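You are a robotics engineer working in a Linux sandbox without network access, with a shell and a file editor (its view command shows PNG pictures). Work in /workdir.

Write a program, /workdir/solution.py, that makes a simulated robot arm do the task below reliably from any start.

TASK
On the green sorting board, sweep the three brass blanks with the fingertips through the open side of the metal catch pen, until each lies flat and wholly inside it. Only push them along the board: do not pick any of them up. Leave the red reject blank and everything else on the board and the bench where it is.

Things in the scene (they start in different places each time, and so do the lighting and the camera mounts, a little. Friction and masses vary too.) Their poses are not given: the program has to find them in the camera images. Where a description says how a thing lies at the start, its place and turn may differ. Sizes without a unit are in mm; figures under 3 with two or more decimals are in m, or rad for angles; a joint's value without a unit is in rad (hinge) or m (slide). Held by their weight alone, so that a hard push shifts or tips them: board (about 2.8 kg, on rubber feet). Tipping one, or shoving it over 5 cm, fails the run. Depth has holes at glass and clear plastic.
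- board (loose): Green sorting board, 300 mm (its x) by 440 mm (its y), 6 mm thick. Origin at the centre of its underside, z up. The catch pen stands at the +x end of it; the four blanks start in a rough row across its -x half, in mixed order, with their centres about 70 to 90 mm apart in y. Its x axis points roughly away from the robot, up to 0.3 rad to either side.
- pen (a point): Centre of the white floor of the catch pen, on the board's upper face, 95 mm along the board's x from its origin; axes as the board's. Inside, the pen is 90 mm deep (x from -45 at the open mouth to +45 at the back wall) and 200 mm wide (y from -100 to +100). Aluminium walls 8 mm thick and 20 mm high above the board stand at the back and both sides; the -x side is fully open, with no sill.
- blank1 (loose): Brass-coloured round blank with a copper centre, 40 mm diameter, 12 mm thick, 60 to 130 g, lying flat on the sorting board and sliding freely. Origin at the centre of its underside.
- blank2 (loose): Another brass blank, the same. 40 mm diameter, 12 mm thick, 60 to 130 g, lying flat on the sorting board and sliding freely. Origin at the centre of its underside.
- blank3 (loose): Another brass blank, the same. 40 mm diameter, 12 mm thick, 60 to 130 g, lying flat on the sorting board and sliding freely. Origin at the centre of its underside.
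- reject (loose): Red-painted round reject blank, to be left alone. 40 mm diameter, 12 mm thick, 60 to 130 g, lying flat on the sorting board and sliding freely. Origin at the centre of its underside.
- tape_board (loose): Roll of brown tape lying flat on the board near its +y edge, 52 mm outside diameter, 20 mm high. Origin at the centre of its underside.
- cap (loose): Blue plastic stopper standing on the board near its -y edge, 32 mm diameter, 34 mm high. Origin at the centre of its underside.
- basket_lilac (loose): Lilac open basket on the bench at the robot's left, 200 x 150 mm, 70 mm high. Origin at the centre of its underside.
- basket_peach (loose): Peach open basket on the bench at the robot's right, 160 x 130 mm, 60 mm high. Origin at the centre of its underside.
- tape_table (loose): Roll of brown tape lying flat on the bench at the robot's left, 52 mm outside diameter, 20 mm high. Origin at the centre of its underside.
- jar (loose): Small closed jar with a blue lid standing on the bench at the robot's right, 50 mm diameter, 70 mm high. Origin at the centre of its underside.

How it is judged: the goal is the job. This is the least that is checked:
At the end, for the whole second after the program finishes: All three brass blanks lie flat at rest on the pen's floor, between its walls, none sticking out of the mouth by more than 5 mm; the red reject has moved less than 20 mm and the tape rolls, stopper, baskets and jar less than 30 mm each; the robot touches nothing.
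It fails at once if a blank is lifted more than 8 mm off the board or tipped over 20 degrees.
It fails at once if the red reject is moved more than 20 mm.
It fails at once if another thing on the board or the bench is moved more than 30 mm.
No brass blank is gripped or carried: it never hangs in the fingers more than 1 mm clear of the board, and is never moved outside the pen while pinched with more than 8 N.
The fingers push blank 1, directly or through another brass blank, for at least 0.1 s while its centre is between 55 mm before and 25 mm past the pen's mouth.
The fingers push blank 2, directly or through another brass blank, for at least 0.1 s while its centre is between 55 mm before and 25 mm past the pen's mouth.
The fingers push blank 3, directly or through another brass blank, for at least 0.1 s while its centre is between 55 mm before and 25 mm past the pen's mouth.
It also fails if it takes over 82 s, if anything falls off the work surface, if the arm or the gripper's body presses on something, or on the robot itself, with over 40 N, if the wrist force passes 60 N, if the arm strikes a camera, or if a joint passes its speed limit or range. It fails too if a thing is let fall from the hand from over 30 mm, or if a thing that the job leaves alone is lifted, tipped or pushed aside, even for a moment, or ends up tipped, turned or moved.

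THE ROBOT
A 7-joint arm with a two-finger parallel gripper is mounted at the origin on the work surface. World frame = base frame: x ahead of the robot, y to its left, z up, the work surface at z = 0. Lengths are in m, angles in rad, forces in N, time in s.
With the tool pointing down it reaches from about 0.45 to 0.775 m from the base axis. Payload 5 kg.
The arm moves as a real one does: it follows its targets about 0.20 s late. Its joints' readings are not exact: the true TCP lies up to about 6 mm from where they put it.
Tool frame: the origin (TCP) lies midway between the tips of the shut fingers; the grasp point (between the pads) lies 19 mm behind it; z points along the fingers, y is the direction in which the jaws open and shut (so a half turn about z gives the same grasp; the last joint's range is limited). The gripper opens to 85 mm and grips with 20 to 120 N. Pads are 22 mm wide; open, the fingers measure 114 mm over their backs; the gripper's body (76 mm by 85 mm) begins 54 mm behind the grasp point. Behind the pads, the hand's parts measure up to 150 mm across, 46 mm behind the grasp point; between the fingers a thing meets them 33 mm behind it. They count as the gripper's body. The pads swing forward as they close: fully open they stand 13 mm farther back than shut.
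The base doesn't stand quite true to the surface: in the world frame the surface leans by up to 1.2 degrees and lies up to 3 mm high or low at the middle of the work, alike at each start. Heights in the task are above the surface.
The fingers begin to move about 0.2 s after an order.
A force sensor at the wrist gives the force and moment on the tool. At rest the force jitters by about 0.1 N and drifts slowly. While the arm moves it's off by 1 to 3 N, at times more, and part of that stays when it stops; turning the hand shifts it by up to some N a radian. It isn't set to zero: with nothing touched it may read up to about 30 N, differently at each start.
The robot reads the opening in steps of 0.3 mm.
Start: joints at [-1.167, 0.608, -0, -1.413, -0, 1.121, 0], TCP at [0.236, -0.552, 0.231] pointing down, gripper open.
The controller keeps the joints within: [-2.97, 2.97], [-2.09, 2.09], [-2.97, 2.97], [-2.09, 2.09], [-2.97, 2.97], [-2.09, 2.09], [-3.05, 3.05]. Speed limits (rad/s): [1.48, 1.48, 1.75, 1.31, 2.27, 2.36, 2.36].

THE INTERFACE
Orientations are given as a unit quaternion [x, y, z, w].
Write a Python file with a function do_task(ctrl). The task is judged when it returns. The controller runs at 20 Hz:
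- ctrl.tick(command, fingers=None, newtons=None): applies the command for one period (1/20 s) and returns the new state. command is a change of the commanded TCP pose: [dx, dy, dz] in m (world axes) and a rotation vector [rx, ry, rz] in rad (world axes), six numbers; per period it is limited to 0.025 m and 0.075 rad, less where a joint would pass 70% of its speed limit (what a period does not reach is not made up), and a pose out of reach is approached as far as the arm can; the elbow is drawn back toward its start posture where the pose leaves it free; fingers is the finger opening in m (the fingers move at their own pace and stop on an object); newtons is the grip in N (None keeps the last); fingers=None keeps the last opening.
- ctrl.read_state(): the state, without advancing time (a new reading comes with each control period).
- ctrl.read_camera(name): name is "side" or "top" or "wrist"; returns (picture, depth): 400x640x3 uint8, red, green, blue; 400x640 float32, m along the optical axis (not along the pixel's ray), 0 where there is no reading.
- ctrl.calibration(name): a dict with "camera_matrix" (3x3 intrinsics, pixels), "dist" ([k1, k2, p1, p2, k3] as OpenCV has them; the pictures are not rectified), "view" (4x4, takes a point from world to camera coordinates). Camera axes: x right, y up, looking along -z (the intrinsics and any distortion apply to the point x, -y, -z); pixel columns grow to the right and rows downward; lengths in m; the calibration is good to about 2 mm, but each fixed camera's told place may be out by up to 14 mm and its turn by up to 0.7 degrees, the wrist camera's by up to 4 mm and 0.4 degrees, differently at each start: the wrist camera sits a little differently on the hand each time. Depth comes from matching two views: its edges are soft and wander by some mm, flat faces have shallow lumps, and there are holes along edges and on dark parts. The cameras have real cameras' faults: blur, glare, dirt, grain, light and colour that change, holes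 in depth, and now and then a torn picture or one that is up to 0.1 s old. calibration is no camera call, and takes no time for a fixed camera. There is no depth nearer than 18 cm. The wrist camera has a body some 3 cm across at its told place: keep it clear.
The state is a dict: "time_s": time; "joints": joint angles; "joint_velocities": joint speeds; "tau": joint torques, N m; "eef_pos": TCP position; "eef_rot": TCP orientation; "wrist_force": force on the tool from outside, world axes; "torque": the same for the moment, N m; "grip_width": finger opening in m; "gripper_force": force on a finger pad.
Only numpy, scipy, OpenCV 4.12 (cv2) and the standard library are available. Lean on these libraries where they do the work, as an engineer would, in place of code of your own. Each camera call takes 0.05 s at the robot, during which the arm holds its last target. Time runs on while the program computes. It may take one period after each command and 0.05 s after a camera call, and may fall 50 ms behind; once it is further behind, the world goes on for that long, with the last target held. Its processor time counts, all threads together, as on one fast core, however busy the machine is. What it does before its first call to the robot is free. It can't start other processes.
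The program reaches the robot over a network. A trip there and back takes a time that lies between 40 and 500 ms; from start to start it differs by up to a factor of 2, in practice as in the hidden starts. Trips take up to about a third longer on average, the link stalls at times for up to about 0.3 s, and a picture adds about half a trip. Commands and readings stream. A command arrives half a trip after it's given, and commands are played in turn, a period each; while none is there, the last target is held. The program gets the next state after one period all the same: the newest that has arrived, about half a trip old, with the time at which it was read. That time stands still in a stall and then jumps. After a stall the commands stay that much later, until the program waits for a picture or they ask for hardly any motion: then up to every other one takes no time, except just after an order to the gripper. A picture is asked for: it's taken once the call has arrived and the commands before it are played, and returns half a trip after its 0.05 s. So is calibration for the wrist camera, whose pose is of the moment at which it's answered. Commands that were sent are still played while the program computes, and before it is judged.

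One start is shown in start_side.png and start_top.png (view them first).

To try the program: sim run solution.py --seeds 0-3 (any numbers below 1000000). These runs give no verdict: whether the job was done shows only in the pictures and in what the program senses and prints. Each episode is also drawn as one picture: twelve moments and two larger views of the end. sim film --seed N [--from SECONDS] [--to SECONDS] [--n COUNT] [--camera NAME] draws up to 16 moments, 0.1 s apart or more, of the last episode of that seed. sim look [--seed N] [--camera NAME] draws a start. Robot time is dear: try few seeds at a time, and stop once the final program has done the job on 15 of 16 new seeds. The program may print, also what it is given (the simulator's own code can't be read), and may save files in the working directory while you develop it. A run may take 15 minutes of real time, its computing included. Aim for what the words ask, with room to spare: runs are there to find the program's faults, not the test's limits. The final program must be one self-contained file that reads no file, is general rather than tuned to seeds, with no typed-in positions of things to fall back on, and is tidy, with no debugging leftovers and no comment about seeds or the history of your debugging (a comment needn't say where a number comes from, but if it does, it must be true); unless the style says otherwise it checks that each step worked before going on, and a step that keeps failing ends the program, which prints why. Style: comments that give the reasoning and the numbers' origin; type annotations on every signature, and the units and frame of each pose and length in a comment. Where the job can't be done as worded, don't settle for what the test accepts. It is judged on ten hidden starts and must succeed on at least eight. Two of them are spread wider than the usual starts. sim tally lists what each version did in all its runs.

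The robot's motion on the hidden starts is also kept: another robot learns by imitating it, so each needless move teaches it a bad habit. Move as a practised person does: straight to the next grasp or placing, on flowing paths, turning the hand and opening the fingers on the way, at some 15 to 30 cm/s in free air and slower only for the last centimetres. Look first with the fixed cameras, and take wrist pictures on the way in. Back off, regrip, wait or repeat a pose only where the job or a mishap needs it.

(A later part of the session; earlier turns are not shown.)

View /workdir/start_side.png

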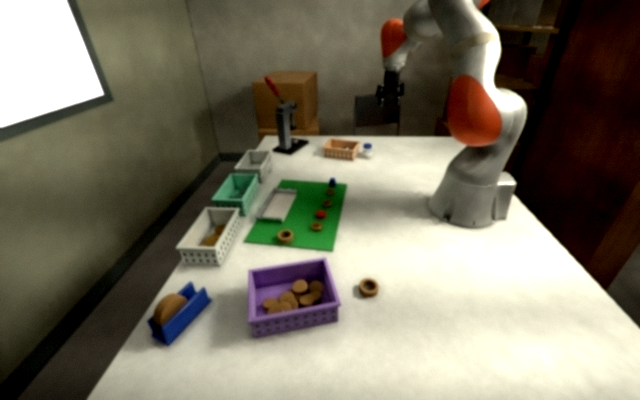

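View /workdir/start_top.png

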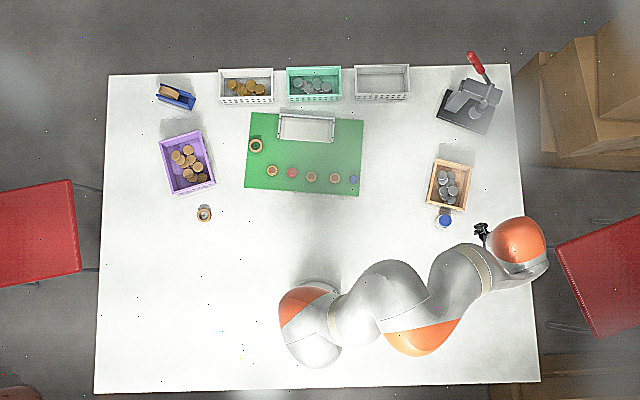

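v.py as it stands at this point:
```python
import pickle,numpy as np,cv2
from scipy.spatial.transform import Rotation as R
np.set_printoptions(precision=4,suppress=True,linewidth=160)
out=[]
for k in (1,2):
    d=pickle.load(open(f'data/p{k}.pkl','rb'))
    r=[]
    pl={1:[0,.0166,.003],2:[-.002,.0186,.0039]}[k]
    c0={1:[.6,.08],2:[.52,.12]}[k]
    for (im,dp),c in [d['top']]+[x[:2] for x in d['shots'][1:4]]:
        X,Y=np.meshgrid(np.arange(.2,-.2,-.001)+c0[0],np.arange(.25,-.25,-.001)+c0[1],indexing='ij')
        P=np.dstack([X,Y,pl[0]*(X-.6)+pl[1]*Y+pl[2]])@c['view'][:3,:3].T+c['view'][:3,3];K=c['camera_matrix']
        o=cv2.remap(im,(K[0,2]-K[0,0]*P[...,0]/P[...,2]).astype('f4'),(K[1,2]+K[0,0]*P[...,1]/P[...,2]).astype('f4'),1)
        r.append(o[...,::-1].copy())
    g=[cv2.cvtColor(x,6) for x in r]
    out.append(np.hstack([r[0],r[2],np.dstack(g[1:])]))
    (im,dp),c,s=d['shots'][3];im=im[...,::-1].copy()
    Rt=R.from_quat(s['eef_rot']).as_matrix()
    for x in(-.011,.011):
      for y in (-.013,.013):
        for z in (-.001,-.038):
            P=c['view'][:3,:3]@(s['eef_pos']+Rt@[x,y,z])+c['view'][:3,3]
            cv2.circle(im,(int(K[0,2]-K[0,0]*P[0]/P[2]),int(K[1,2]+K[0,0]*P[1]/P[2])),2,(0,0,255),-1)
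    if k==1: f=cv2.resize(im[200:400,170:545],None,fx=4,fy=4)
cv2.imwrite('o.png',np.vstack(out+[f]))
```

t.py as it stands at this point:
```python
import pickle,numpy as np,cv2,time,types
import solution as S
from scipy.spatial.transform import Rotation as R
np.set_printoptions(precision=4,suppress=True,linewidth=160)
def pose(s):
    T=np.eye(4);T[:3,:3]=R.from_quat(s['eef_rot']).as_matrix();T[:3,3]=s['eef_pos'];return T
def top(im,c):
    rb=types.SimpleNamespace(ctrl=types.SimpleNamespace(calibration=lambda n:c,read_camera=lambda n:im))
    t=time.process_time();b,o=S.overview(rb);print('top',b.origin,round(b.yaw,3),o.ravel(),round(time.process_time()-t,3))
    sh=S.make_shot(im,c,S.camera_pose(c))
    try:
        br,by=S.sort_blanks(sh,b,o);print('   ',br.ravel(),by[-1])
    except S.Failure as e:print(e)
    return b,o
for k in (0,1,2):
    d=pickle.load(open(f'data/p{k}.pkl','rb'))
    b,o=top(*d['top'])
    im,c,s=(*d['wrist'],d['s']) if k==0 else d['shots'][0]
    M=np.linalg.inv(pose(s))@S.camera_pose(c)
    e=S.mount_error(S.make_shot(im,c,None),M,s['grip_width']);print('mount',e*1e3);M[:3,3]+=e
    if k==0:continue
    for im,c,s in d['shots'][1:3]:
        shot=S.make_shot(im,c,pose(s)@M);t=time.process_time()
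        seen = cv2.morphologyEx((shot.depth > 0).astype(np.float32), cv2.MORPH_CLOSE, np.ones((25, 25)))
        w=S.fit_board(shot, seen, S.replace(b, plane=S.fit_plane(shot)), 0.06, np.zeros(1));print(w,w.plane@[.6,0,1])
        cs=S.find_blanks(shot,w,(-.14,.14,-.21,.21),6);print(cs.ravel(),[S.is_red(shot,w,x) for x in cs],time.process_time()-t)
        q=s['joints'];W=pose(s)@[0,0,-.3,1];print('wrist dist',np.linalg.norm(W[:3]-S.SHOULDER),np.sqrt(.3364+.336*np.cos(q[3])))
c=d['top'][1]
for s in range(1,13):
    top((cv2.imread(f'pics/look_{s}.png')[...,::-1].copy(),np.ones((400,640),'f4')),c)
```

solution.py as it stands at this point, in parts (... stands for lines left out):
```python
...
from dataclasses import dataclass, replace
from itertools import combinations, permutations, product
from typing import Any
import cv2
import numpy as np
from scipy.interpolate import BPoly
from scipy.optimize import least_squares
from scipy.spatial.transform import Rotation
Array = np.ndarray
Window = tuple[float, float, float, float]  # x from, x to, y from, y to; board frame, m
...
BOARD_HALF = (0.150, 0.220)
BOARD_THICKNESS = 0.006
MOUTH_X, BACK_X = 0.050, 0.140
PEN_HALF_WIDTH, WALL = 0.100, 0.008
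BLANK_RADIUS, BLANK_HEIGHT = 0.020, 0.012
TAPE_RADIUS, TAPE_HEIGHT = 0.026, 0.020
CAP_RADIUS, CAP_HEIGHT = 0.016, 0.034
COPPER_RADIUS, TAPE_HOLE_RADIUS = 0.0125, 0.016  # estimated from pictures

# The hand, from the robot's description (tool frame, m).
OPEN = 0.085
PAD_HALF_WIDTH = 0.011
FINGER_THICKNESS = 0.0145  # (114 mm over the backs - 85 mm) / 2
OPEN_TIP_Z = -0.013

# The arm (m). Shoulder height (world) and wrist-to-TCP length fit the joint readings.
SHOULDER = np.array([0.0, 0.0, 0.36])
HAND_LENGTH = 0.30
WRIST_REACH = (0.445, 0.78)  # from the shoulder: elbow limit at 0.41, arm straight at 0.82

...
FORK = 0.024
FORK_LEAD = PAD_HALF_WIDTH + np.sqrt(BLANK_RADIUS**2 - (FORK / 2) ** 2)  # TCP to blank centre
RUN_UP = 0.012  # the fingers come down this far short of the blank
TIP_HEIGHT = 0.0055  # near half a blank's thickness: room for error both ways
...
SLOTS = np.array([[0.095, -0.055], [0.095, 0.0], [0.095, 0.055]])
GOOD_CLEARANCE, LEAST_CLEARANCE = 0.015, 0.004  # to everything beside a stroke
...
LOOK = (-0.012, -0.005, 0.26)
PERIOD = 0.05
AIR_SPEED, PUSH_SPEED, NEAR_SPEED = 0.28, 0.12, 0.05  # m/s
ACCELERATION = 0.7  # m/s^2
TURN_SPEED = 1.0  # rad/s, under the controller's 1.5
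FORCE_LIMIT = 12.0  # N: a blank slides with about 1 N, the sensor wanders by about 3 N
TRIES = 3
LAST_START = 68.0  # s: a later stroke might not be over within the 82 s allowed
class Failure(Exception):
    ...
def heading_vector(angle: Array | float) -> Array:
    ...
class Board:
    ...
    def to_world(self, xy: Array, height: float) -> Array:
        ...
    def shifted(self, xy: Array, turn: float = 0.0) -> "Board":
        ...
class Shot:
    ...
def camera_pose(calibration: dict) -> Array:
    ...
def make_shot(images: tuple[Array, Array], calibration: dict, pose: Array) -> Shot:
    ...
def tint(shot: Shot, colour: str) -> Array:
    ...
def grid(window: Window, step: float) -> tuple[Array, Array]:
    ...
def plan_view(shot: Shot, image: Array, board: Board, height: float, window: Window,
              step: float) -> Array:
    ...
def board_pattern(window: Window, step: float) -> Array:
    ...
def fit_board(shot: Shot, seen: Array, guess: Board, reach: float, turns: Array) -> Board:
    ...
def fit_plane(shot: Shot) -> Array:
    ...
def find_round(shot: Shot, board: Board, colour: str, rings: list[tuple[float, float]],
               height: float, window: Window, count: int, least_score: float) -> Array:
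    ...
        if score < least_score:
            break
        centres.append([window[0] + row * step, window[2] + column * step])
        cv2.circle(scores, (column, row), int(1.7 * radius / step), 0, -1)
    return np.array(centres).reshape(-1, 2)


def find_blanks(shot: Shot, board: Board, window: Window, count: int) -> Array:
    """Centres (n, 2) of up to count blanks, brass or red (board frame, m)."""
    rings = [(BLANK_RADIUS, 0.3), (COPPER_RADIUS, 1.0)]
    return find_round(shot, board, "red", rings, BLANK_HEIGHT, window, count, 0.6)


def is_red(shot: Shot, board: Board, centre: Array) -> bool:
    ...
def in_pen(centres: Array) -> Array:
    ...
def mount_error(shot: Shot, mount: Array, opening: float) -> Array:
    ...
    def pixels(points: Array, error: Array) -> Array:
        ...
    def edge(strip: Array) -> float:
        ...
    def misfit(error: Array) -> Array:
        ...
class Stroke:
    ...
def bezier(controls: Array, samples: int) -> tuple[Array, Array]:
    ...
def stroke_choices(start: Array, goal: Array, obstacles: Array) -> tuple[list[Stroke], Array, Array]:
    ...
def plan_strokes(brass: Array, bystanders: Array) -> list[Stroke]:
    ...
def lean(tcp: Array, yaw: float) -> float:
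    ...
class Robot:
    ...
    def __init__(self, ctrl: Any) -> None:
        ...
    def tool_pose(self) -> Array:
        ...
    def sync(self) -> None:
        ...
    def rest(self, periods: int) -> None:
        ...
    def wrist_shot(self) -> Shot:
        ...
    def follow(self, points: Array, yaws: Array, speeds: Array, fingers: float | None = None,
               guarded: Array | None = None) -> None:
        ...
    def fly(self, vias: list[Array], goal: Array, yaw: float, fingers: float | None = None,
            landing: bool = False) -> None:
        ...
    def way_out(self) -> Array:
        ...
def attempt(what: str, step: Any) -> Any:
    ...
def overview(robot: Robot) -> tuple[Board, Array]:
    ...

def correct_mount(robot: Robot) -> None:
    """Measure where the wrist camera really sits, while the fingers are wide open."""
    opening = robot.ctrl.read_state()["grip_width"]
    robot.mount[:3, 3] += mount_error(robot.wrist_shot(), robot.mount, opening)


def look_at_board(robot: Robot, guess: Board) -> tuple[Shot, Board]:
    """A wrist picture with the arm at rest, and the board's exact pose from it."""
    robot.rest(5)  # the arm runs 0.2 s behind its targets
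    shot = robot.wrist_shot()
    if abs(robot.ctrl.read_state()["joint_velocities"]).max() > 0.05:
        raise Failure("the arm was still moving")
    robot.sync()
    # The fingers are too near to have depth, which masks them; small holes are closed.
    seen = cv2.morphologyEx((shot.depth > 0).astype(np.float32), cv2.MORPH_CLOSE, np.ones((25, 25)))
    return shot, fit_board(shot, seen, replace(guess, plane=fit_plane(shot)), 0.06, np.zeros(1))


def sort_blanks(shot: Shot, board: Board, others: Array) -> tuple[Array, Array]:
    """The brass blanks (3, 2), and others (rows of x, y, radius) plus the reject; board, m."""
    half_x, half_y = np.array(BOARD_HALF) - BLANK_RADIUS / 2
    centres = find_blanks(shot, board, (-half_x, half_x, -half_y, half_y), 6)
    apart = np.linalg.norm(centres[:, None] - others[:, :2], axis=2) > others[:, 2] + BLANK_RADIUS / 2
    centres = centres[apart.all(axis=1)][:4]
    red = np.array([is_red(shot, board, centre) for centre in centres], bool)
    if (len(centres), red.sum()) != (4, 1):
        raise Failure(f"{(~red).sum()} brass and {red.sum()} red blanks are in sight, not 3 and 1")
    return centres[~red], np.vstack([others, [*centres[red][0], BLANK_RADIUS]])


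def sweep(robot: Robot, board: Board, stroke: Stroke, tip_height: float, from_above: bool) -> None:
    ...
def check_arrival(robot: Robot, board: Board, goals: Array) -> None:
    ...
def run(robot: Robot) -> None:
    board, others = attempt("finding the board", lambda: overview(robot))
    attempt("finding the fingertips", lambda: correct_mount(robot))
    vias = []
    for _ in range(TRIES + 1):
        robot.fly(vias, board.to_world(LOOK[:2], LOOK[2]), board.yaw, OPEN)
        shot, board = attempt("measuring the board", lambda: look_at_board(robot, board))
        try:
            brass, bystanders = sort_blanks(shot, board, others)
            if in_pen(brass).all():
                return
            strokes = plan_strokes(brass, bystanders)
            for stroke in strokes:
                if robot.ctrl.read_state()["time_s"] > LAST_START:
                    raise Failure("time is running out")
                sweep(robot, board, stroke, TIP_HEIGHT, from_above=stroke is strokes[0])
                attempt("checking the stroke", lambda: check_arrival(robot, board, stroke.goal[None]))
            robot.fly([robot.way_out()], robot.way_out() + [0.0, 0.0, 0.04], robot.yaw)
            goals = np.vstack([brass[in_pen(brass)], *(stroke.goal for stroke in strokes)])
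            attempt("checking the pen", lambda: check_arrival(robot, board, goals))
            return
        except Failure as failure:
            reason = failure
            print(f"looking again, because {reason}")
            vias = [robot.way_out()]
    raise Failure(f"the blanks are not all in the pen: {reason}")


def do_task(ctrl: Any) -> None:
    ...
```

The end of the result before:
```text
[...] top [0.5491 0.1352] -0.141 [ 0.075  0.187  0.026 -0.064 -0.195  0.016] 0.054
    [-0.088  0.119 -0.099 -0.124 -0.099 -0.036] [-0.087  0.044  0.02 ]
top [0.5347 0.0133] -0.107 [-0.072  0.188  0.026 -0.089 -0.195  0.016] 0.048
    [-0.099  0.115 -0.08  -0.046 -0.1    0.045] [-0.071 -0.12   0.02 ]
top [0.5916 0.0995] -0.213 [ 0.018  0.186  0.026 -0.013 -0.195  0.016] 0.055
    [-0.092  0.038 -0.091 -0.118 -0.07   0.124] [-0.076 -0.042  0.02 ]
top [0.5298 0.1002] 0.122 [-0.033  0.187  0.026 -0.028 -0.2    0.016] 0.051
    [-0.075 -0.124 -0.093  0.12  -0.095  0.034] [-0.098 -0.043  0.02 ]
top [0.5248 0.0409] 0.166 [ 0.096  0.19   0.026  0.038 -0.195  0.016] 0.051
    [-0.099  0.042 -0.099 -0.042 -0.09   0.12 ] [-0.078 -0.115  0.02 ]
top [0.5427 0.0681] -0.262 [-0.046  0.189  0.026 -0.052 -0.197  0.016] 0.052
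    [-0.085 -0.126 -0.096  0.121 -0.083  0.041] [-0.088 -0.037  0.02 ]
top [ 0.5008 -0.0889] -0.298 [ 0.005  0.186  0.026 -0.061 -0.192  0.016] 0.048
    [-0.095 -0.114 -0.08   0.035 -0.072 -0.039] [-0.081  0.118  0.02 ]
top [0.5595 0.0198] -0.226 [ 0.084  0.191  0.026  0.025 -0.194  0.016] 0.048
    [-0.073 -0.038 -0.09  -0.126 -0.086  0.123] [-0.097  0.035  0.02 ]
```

```bash
cd /workdir; cat > t2.py <<'E'
exec(open('t.py').read().split("for k in (0,1,2)")[0])
out=[]
for k in (1,2):
    d=pickle.load(open(f'data/p{k}.pkl','rb'))
    b,o=top(*d['top'])
    im,c,s=d['shots'][0]
    M=np.linalg.inv(pose(s))@S.camera_pose(c);M[:3,3]+=S.mount_error(S.make_shot(im,c,None),M,s['grip_width'])
    r=[]
    for im,c,s in d['shots'][1:3]:
        shot=S.make_shot(im,c,pose(s)@M)
        seen = cv2.morphologyEx((shot.depth > 0).astype(np.float32), cv2.MORPH_CLOSE, np.ones((25, 25)))
        w=S.fit_board(shot, seen, S.replace(b, plane=S.fit_plane(shot)), 0.06, np.zeros(1));print(w)
        W=(-.17,.17,-.24,.24)
        g=S.plan_view(shot,S.tint(shot,'green'),w,0,W,.001)
        r.append(np.dstack([S.plan_view(shot,seen,w,0,W,.001)*100,g.clip(0)*255,S.board_pattern(W,.001)*150]).astype('u1')[::-1,::-1])
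    out.append(np.hstack(r))
cv2.imwrite('o.png',cv2.resize(np.vstack(out),None,fx=1.5,fy=1.5))
E
python3 t2.py
```

View /workdir/o.png

```text
top [0.5812 0.08  ] -0.249 [ 0.077  0.19   0.026 -0.011 -0.197  0.016] 0.065
    [-0.087  0.041 -0.092 -0.039 -0.071  0.122] [-0.082 -0.119  0.02 ]
Board(origin=array([0.5641, 0.0788]), yaw=np.float64(-0.2601668683439493), plane=array([0.001 , 0.017 , 0.0007]))
Board(origin=array([0.5635, 0.0776]), yaw=np.float64(-0.23575541261583566), plane=array([-0.0012,  0.0165,  0.0022]))
top [0.4891 0.1396] 0.267 [-0.009  0.19   0.026  0.003 -0.197  0.016] 0.06
    [-0.091 -0.121 -0.084 -0.046 -0.09   0.042] [-0.096  0.117  0.02 ]
Board(origin=array([0.5009, 0.1186]), yaw=np.float64(0.2805626092106104), plane=array([-0.0013,  0.0182,  0.0014]))
Board(origin=array([0.5001, 0.1201]), yaw=np.float64(0.2917693217843771), plane=array([-0.0017,  0.0186,  0.002 ]))
```

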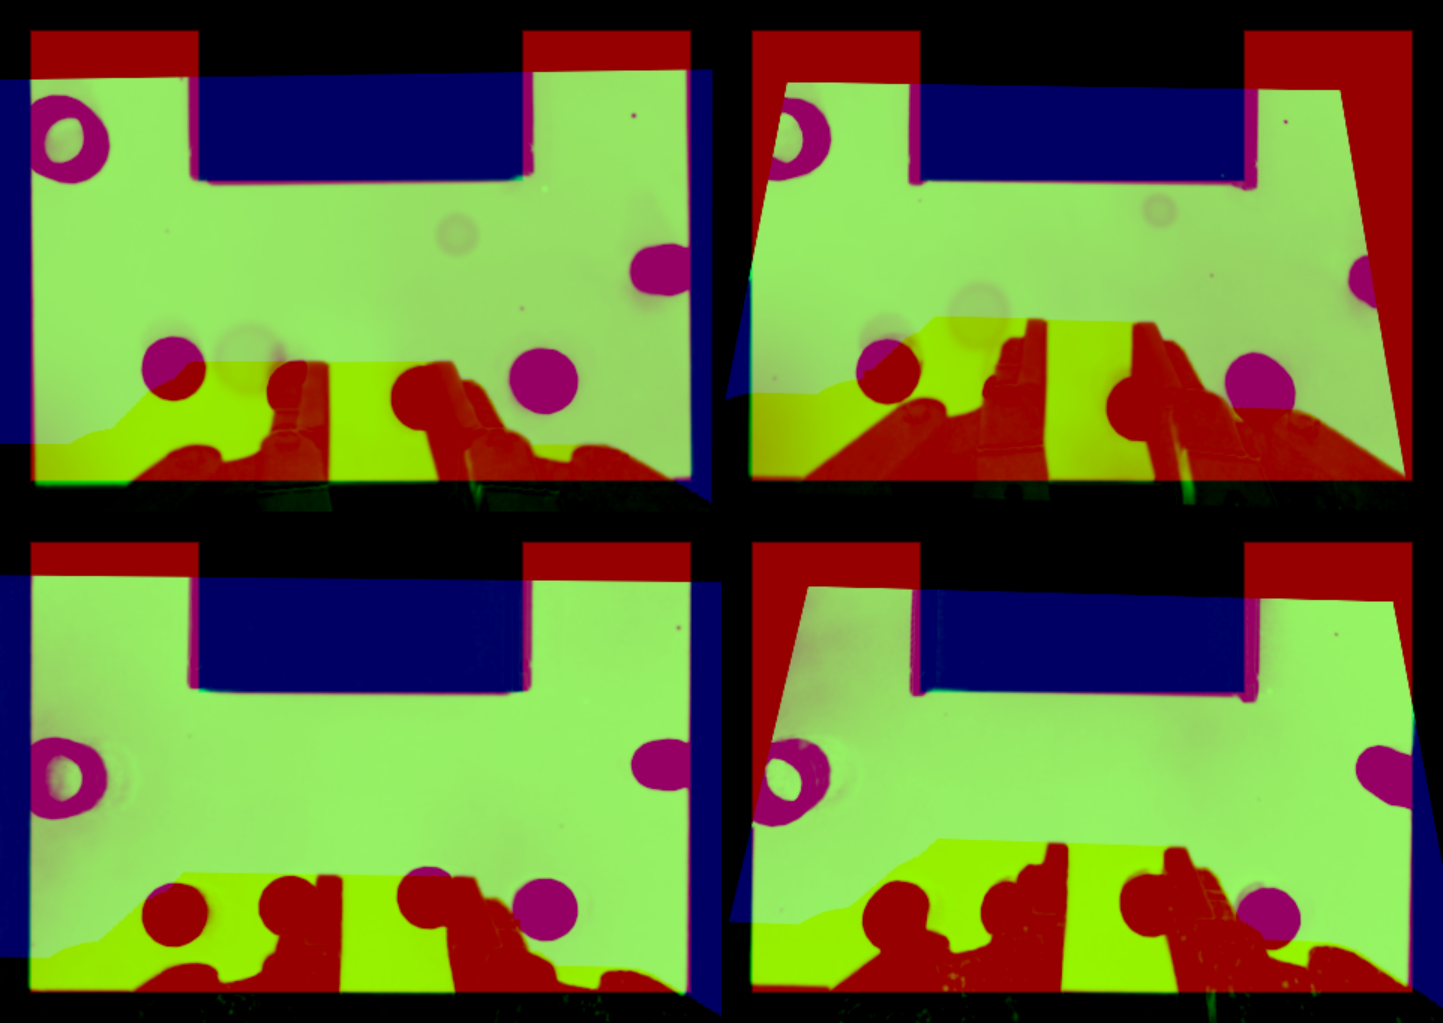

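```bash
cd /workdir; sed -i 's/^OPEN_TIP_Z = -0.013/OPEN_TIP_Z = -0.015/' solution.py; mkdir -p rec; cat > tail.py <<'E'

import pickle as _pk
_D={'shots':[],'log':[],'boards':[],'tops':[]}
def _wrap(name,after):
    f=globals()[name]
    def g(*a,**k):
        r=f(*a,**k);after(a,k,r);return r
    globals()[name]=g
np.set_printoptions(precision=1,suppress=True,linewidth=200)
_wrap('make_shot',lambda a,k,r:_D['shots'].append((a[0],a[1],a[2].copy())))
_wrap('mount_error',lambda a,k,r:print('mount',r*1e3))
_wrap('overview',lambda a,k,r:print('top',r[0].origin*1e3,round(r[0].yaw,3),r[1][:,:2].ravel()*1e3))
_wrap('look_at_board',lambda a,k,r:(_D['boards'].append(r[1]),print('board',r[1].origin*1e3,round(r[1].yaw,3),r[1].plane*1e3,'t',a[0].ctrl.read_state()['time_s'])))
_wrap('find_blanks',lambda a,k,r:print('  blanks',r.ravel()*1e3))
_wrap('sweep',lambda a,k,r:print('sweep goal',a[2].goal*1e3,'head %.2f %.2f'%tuple(a[2].heading[[0,-1]]),'lean %.2f'%lean(a[1].to_world(a[2].tcp[0],0),a[1].yaw+a[2].heading[0])))
class _C:
    def __init__(s,c):s.c=c
    def __getattr__(s,n):return getattr(s.c,n)
    def tick(s,cmd,**k):
        st=s.c.tick(cmd,**k);_D['log'].append((np.array(cmd),st));return st
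_do=do_task
def do_task(ctrl):
    c=_C(ctrl);_do(c);print('end',ctrl.read_state()['time_s'])
    b=_D['boards'][-1] if _D['boards'] else None
    name='/workdir/rec/%d.pkl'%abs(ctrl.read_state()['wrist_force'][0]*1e5);print(name)
    _pk.dump({**_D,'boards':[(x.origin,x.yaw,x.plane) for x in _D['boards']]},open(name,'wb'))
    if TOUCH and b:
        r=Robot.__new__(Robot);r.ctrl=ctrl;r.rest(10);r.sync()
        p=b.to_world(np.array([-.02,0.]),.003);r.fly([p+[0,0,.06]],p,b.yaw,FORK,True);r.rest(14)
        f0=ctrl.read_state()['wrist_force'][2]
        for i in range(70):
            s=ctrl.tick([0,0,-.00012,0,0,0])
            if s['wrist_force'][2]-f0>2:break
        print('touch at height %.1f'%((s['eef_pos'][2]-p[2]+.003)*1e3),i,'lean %.2f'%lean(p,b.yaw))
        for i in range(5):ctrl.tick([0,0,.004,0,0,0])
E
cat > mk.sh <<'E'
(cat solution.py; echo "TOUCH=$1"; cat tail.py) > dev.py
E
sh mk.sh 1; sim run dev.py --seeds 0-2
```

```text
seed 0: ran (22.4 s, 0.07 s of it while the program computed)
  peaks (forces smoothed over 0.04 s; joint_speed as a share of its limit): {'wrist_N': 22.16, 'joint_speed': 0.55}
  printed:
    top [ 556.7 -113.5] -0.304 [  29.  190.   99. -192.]
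    mount [5.2 0.1 1.3]
    board [ 551.3 -105.7] -0.293 [ 2.3 25.   1.3] t 3.7167
      blanks [ -74.  122.  -74.   35.  -83.  -35.  -74. -115.]
    sweep goal [ 95. -55.] head -0.10 -0.15 lean 0.02
      blanks [ 93. -54.]
    sweep goal [95.  0.] head -0.20 -0.15 lean 0.00
      blanks [92.  1.]
    sweep goal [95. 55.] head -0.70 0.00 lean 0.00
      blanks [91. 56.]
      blanks [ 93. -61.]
      blanks [94. -3.]
      blanks [93. 57.]
    Done: all three brass blanks are in the pen.
    end 17.325
    /workdir/rec/700199.pkl
    touch at height 1.7 19 lean 0.00
seed 1: ran (7.01 s)
  peaks (forces smoothed over 0.04 s; joint_speed as a share of its limit): {'wrist_N': 1.42, 'joint_speed': 0.41}
  printed:
    top [489.1 139.6] 0.267 [  -9.  190.    3. -197.]
    mount [4.6 4.  0.9]
    measuring the board: the arm was still moving
    measuring the board: the arm was still moving
    measuring the board: the arm was still moving
    Stopped: measuring the board failed 3 times: the arm was still moving
    end 5.6167
    /workdir/rec/216274.pkl
seed 2: ran (24.91 s, 0.07 s of it while the program computed)
  peaks (forces smoothed over 0.04 s; joint_speed as a share of its limit): {'wrist_N': 28.52, 'joint_speed': 0.5}
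  printed:
    top [581.2  80.1] -0.25 [  77.  190.  -11. -197.]
    mount [ 6.   0.6 -0. ]
    board [564.   81.6] -0.248 [-0.1 15.3  3.4] t 4.675
      blanks [ -70.  123.  -87.   43.  -92.  -38.  -81. -117.]
    sweep goal [ 95. -55.] head -0.10 0.00 lean 0.03
      blanks [ 93. -55.]
    sweep goal [95.  0.] head -0.30 -0.15 lean 0.00
      blanks [93.  1.]
    sweep goal [95. 55.] head -0.70 0.00 lean 0.00
      blanks [91. 55.]
      blanks [ 89. -66.]
      blanks [90. -6.]
      blanks [91. 54.]
    Done: all three brass blanks are in the pen.
    end 18.875
    /workdir/rec/54515.pkl
    touch at height 0.1 35 lean 0.00
seed 0 drawn, picture: /workdir/pics/film_7_0.png
seed 1 drawn, picture: /workdir/pics/film_7_1.png
seed 2 drawn, picture: /workdir/pics/film_7_2.png
3 run
```

View /workdir/pics/film_7_0.png

```bash
cd /workdir; cat > v.py <<'E'
import pickle,numpy as np,cv2,sys
np.set_printoptions(precision=3,suppress=True,linewidth=170)
d=pickle.load(open('rec/216274.pkl','rb'))
for c,s in d['log'][-20:]:print(round(s['time_s'],2),s['eef_pos']*1e3,s['joint_velocities'],s['joints'][[0,2]])
rows=[]
for n in ('700199','54515'):
    d=pickle.load(open(f'rec/{n}.pkl','rb'))
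    rows.append(np.hstack([d['shots'][i][0][0][...,::-1] for i in (2,5,6)]))
for c,s in d['log'][55::2]:print(round(s['time_s'],2),round(np.linalg.norm(c[:3])*20,2),s['eef_pos']*1e3,s['wrist_force'].round(1),abs(s['joint_velocities']).max().round(2))
cv2.imwrite('o.png',np.vstack(rows))
E
python3 v.py
```

View /workdir/o.png

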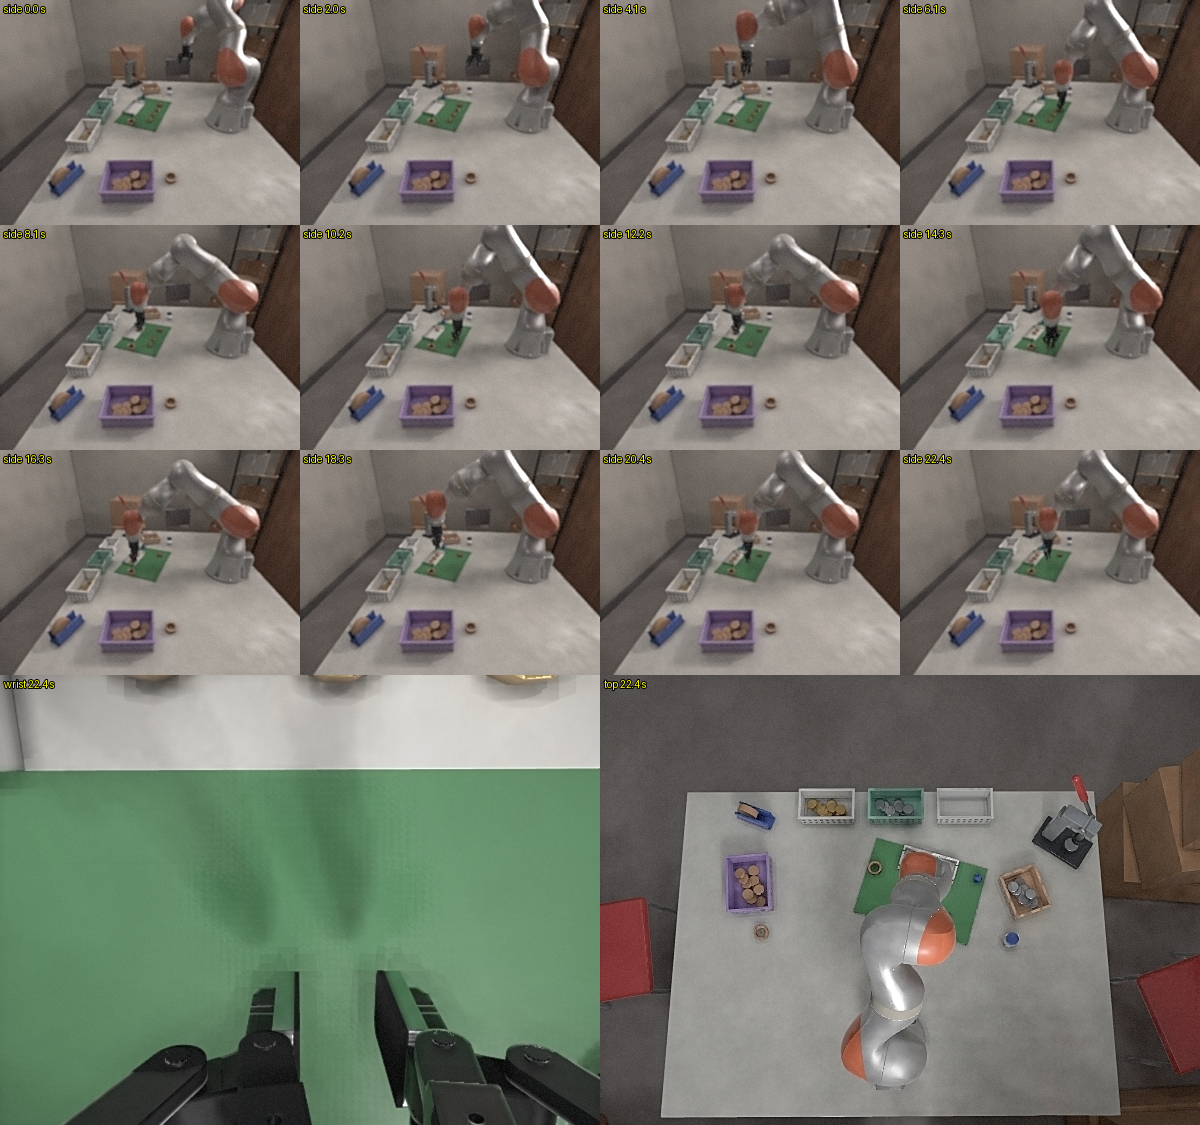

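```text
3.63 [441.211  21.705 260.537] [ 0.582  0.228  0.062  0.307 -0.119  0.113  0.566] [-0.335  0.45 ]
3.68 [445.85   34.749 261.224] [ 0.591  0.242  0.041  0.331 -0.119  0.118  0.585] [-0.306  0.452]
3.73 [449.709  45.602 261.798] [ 0.598  0.252  0.02   0.346 -0.117  0.125  0.585] [-0.281  0.453]
3.79 [455.746  62.659 262.695] [ 0.591  0.255 -0.013  0.359 -0.108  0.129  0.557] [-0.241  0.454]
3.84 [460.006  74.832 263.326] [ 0.569  0.248 -0.036  0.349 -0.093  0.126  0.511] [-0.212  0.452]
3.89 [463.893  86.159 263.902] [ 0.529  0.229 -0.056  0.332 -0.078  0.118  0.452] [-0.185  0.45 ]
3.91 [465.092  89.683 264.074] [ 0.514  0.223 -0.063  0.326 -0.073  0.118  0.43 ] [-0.176  0.449]
3.98 [469.826 103.773 264.754] [ 0.43   0.18  -0.087  0.271 -0.044  0.095  0.322] [-0.14   0.443]
4.04 [472.617 112.291 265.144] [ 0.354  0.135 -0.102  0.21  -0.016  0.073  0.233] [-0.118  0.437]
4.08 [474.186 117.097 265.417] [ 0.314  0.111 -0.111  0.179 -0.004  0.06   0.181] [-0.104  0.433]
4.5 [478.718 131.285 265.976] [ 0.049 -0.002 -0.05   0.008  0.022  0.    -0.013] [-0.036  0.385]
4.54 [478.758 131.396 265.984] [ 0.033 -0.003 -0.037  0.002  0.016 -0.001 -0.005] [-0.035  0.383]
4.59 [478.787 131.481 265.99 ] [ 0.022 -0.002 -0.026  0.002  0.013  0.    -0.005] [-0.033  0.381]
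4.65 [478.807 131.54  265.992] [ 0.013 -0.002 -0.011  0.004  0.006  0.001 -0.002] [-0.032  0.38 ]
4.7 [478.817 131.569 265.996] [ 0.009  0.001 -0.013 -0.001  0.006  0.001 -0.002] [-0.032  0.38 ]
5.08 [478.831 131.617 265.993] [ 0.042 -0.004 -0.053 -0.     0.022  0.    -0.017] [-0.011  0.354]
5.13 [478.831 131.621 265.995] [ 0.027 -0.003 -0.032  0.     0.017 -0.    -0.012] [-0.01   0.351]
5.19 [478.833 131.619 265.998] [ 0.016 -0.003 -0.02   0.     0.01   0.    -0.008] [-0.009  0.35 ]
5.24 [478.834 131.623 266.   ] [ 0.009 -0.003 -0.013  0.003  0.004  0.002 -0.004] [-0.008  0.349]
5.29 [478.831 131.618 265.996] [ 0.012 -0.002 -0.019  0.001  0.007 -0.    -0.006] [-0.007  0.348]
3.83 0.12 [515.654 -24.333 260.523] [ -0.7  -5.4 -22. ] 0.54
3.92 0.05 [527.607  -1.727 261.803] [ -0.4  -4.9 -21.6] 0.54
4.03 0.0 [541.095  24.043 263.235] [  0.6  -5.4 -23.1] 0.49
4.09 0.0 [548.376  38.178 263.991] [  0.7  -5.5 -22.7] 0.44
4.2 0.0 [557.643  56.538 264.922] [ -0.4  -3.9 -21.8] 0.32
4.85 0.04 [568.293  78.128 265.994] [ -0.2  -5.6 -22.1] 0.01
4.94 0.12 [568.305  78.22  266.001] [ -0.2  -5.6 -22. ] 0.0
5.05 0.18 [568.333  78.192 265.978] [ -0.2  -5.6 -21.8] 0.01
5.13 0.25 [567.856  78.18  265.462] [ -0.1  -5.9 -22. ] 0.05
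5.25 0.27 [565.277  78.273 262.586] [  0.5  -5.5 -21.3] 0.18
5.34 0.27 [560.25   78.424 256.891] [  0.2  -5.6 -21.4] 0.34
5.45 0.27 [550.16   78.718 245.148] [ -0.3  -6.  -22. ] 0.51
5.55 0.27 [537.648  79.058 230.06 ] [ -0.8  -5.5 -21.2] 0.61
5.65 0.27 [522.903  79.428 211.439] [ -0.6  -5.2 -22.2] 0.66
5.75 0.27 [507.354  79.775 190.693] [ -0.1  -6.  -22.1] 0.66
5.83 0.26 [495.783  79.995 174.268] [ -0.6  -5.6 -22.1] 0.69
5.94 0.19 [478.795  80.32  148.345] [ -1.5  -6.4 -23. ] 0.63
6.05 0.12 [465.609  80.561 125.603] [ -2.   -5.3 -20.3] 0.64
6.15 0.06 [454.37   80.788 102.642] [ -1.2  -4.5 -22.3] 0.63
6.25 0.05 [444.766  80.954  78.98 ] [ -1.4  -6.6 -22.4] 0.53
6.35 0.03 [437.781  81.012  57.572] [ -1.2  -4.2 -23.3] 0.42
6.44 0.02 [433.681  81.024  41.831] [ -0.5  -5.4 -23.2] 0.32
6.52 0.02 [431.696  81.033  32.333] [ -0.7  -6.4 -23.2] 0.24
6.65 0.02 [429.876  81.028  21.102] [ -0.8  -5.9 -23.4] 0.15
6.75 0.02 [429.36   81.015  15.667] [  0.2  -5.3 -22.9] 0.1
6.81 0.02 [429.486  80.898  13.608] [  0.2  -5.6 -22.2] 0.08
6.95 0.05 [431.371  80.153  11.236] [ -0.6  -5.4 -22.4] 0.05
7.05 0.07 [433.38   79.412  10.643] [ -0.8  -5.5 -22.3] 0.03
7.12 0.11 [435.027  78.815  10.425] [ -0.4  -5.6 -22.2] 0.04
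7.23 0.12 [437.55   77.897  10.251] [ -1.8  -5.6 -22. ] 0.04
7.35 0.12 [441.242  76.53   10.132] [ -1.9  -5.1 -22.4] 0.08
7.44 0.12 [445.599  75.077  10.062] [ -1.6  -5.8 -22. ] 0.14
7.53 0.12 [451.357  73.084   9.997] [ -1.1  -5.1 -21.8] 0.21
7.65 0.12 [462.946  68.984   9.898] [ -1.3  -5.9 -22.2] 0.28
7.74 0.12 [472.556  65.443   9.828] [ -0.9  -5.7 -22.4] 0.3
7.85 0.12 [484.357  60.98    9.748] [ -1.9  -6.3 -22.2] 0.31
7.91 0.12 [490.8    58.517   9.71 ] [ -1.8  -6.3 -21.8] 0.32
8.05 0.12 [506.52   52.418   9.611] [ -0.9  -4.8 -21.3] 0.33
8.12 0.12 [514.863  49.154   9.564] [ -0.9  -5.3 -20.9] 0.33
8.25 0.12 [528.778  43.711   9.48 ] [ -1.   -5.1 -21.9] 0.34
8.33 0.12 [538.06   40.098   9.421] [ -0.8  -5.5 -21.6] 0.35
8.45 0.12 [551.086  35.088   9.347] [  0.   -6.4 -22.2] 0.36
8.55 0.06 [562.277  30.858   9.284] [ -0.6  -5.3 -22.2] 0.37
8.65 0.05 [573.5    26.728   9.22 ] [ -0.7  -6.  -21.7] 0.38
9.2 0.04 [615.162  12.316   9.03 ] [ -0.8  -5.8 -22.2] 0.05
9.29 0.12 [615.933  12.053   9.034] [ -0.9  -5.9 -21.9] 0.02
9.38 0.18 [616.265  11.942   9.044] [ -1.2  -5.8 -21.8] 0.01
9.5 0.25 [616.171  11.958   9.673] [ -0.6  -6.1 -23. ] 0.03
9.59 0.27 [615.205  12.28   11.941] [ -0.5  -6.4 -23.3] 0.1
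9.62 0.27 [614.728  12.51   13.119] [ -0.3  -6.2 -23.3] 0.13
9.76 0.27 [608.663  16.34   24.227] [ -0.1  -6.8 -23.3] 0.27
9.9 0.27 [595.308  27.208  39.381] [ -0.8  -6.  -21.7] 0.4
9.98 0.27 [585.358  36.072  47.346] [ -0.1  -6.8 -21.5] 0.44
10.08 0.25 [570.51   50.096  55.429] [ -0.2  -6.7 -21.8] 0.59
10.2 0.19 [550.251  70.187  61.894] [ -1.   -7.  -21.7] 0.72
10.28 0.12 [536.431  84.186  63.902] [ -0.3  -6.7 -21.6] 0.76
10.4 0.06 [513.09  108.234  62.98 ] [ -1.2  -5.8 -21.8] 0.77
10.46 0.05 [502.412 119.359  60.467] [ -1.2  -5.3 -21. ] 0.73
10.6 0.03 [479.928 142.685  49.14 ] [ -1.5  -4.7 -22. ] 0.46
10.66 0.02 [473.084 149.64   43.171] [ -0.6  -4.3 -23.1] 0.34
10.8 0.02 [462.898 159.7    29.837] [ -1.4  -5.4 -22.3] 0.2
10.87 0.02 [460.533 161.993  25.037] [ -1.1  -5.7 -22.6] 0.16
11.0 0.02 [458.197 164.255  17.56 ] [ -0.6  -5.9 -22.7] 0.09
11.07 0.02 [457.812 164.655  14.768] [ -0.6  -5.5 -22.3] 0.06
11.2 0.05 [458.844 164.179  12.484] [ -0.6  -5.4 -22.1] 0.04
11.29 0.07 [460.352 163.299  11.838] [ -0.8  -5.4 -21.9] 0.04
11.4 0.11 [462.448 162.043  11.514] [ -0.8  -5.9 -22. ] 0.05
11.47 0.12 [463.986 161.113  11.415] [ -0.9  -5.9 -22. ] 0.05
11.6 0.12 [467.096 159.197  11.32 ] [ -1.3  -5.4 -22.5] 0.07
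11.7 0.12 [470.862 156.874  11.268] [ -1.2  -5.4 -22.1] 0.1
11.8 0.12 [476.626 153.343  11.203] [ -1.7  -5.3 -21.3] 0.17
11.9 0.12 [484.649 148.462  11.121] [ -1.3  -5.4 -21.8] 0.21
11.98 0.12 [492.344 143.808  11.041] [ -1.4  -5.  -21.4] 0.24
12.1 0.12 [503.807 136.935  10.927] [ -1.1  -5.1 -22.6] 0.26
12.2 0.12 [513.928 130.946  10.834] [ -0.4  -6.3 -21.9] 0.27
12.3 0.12 [524.175 124.976  10.742] [ -0.6  -5.7 -21.7] 0.28
12.38 0.12 [532.774 120.038  10.663] [ -1.3  -5.3 -21.5] 0.29
12.5 0.12 [544.89  113.221  10.558] [ -0.3  -6.7 -22.1] 0.3
12.59 0.12 [554.464 107.943  10.477] [ -1.2  -6.3 -22.6] 0.31
12.69 0.12 [564.957 102.276  10.389] [ -0.9  -6.1 -21.2] 0.32
12.78 0.06 [574.621  97.17   10.312] [ -0.3  -4.6 -21.7] 0.33
12.89 0.05 [586.103  91.235  10.221] [ -1.3  -4.7 -22.3] 0.34
13.44 0.04 [629.457  69.909   9.907] [ -0.8  -5.9 -22. ] 0.06
13.54 0.12 [630.581  69.373   9.907] [ -1.3  -5.5 -21.8] 0.03
13.67 0.18 [631.097  69.127   9.918] [ -0.7  -5.5 -22. ] 0.01
13.78 0.25 [630.978  69.197  10.553] [ -0.1  -5.6 -23. ] 0.03
13.88 0.27 [629.825  69.768  13.506] [ -0.1  -6.1 -23.8] 0.11
13.93 0.27 [628.372  70.913  17.111] [  0.5  -6.2 -23.4] 0.18
14.06 0.27 [621.777  77.547  29.123] [  0.5  -7.2 -22.4] 0.3
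14.17 0.27 [611.625  90.021  41.741] [  1.7  -6.8 -21.1] 0.58
14.28 0.27 [598.437 107.757  52.716] [ -0.7  -6.3 -22.4] 0.87
14.35 0.25 [588.075 122.406  58.514] [ -0.5  -7.  -22.3] 1.01
14.45 0.19 [573.516 143.656  63.498] [ -0.5  -6.2 -21.5] 1.12
14.56 0.12 [557.45  167.801  65.149] [ -1.3  -4.8 -22.2] 1.14
14.68 0.06 [540.638 193.6    62.308] [ -0.7  -4.5 -21. ] 0.99
14.77 0.05 [529.133 211.431  56.908] [ -1.5  -4.3 -21.2] 0.79
14.87 0.03 [518.711 227.601  47.888] [ -0.9  -4.7 -22.4] 0.49
14.97 0.02 [511.082 239.306  37.   ] [ -2.3  -5.  -22.5] 0.26
15.07 0.02 [507.208 244.924  28.665] [ -0.9  -5.2 -22.5] 0.14
15.16 0.02 [505.535 247.441  23.227] [ -1.1  -5.1 -22.7] 0.11
15.28 0.02 [504.423 249.051  17.462] [ -1.   -5.6 -22.9] 0.07
15.35 0.02 [504.322 249.191  15.199] [ -0.8  -5.1 -22.4] 0.04
15.47 0.05 [505.159 248.083  13.527] [ -0.6  -5.6 -21.8] 0.05
15.57 0.08 [506.462 246.308  12.944] [ -1.   -5.3 -21.8] 0.06
15.65 0.11 [507.451 244.902  12.76 ] [ -0.5  -5.4 -22.2] 0.06
15.75 0.12 [508.897 242.93   12.636] [ -1.   -5.4 -22.1] 0.07
15.86 0.12 [510.769 240.146  12.551] [ -1.   -4.9 -21.7] 0.1
15.97 0.12 [513.587 235.787  12.468] [ -0.7  -5.5 -21.8] 0.21
16.07 0.12 [517.736 229.53   12.363] [ -1.   -4.6 -22.2] 0.33
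16.17 0.12 [523.394 221.383  12.233] [ -1.5  -5.3 -22.4] 0.4
16.27 0.12 [529.989 212.429  12.09 ] [ -0.6  -5.5 -22.5] 0.44
16.37 0.12 [537.15  203.266  11.944] [ -0.7  -5.7 -21.6] 0.46
16.48 0.12 [545.387 193.454  11.79 ] [ -0.8  -6.1 -22.5] 0.48
16.57 0.12 [553.365 184.615  11.657] [ -1.2  -6.1 -22.1] 0.49
16.67 0.12 [560.968 176.745  11.536] [ -1.1  -5.3 -22.9] 0.5
16.74 0.12 [567.39  170.498  11.438] [ -2.   -6.  -21.3] 0.51
16.79 0.12 [571.768 166.433  11.374] [ -1.4  -6.  -22.1] 0.52
16.98 0.11 [588.505 152.278  11.152] [ -0.7  -5.7 -22. ] 0.56
17.07 0.05 [598.01  145.138  11.041] [  0.4  -5.1 -21.5] 0.54
17.67 0.02 [641.071 119.733  10.662] [ -1.   -5.7 -21.7] 0.15
17.77 0.08 [642.564 118.983  10.663] [ -1.2  -5.6 -22. ] 0.06
17.87 0.15 [643.169 118.69   10.668] [ -1.2  -5.4 -21.5] 0.02
17.98 0.21 [643.345 118.61   10.813] [ -1.1  -5.5 -22.2] 0.02
18.06 0.27 [642.994 118.616  11.998] [ -0.3  -5.9 -22.7] 0.06
18.18 0.21 [641.182 119.034  17.75 ] [  0.7  -6.  -23.2] 0.16
18.27 0.15 [638.176 119.811  27.945] [  0.5  -5.4 -23.3] 0.28
18.38 0.08 [634.187 120.947  43.093] [ -0.   -5.7 -22.1] 0.32
18.48 0.02 [629.84  122.061  60.401] [  0.2  -5.  -23.1] 0.38
```

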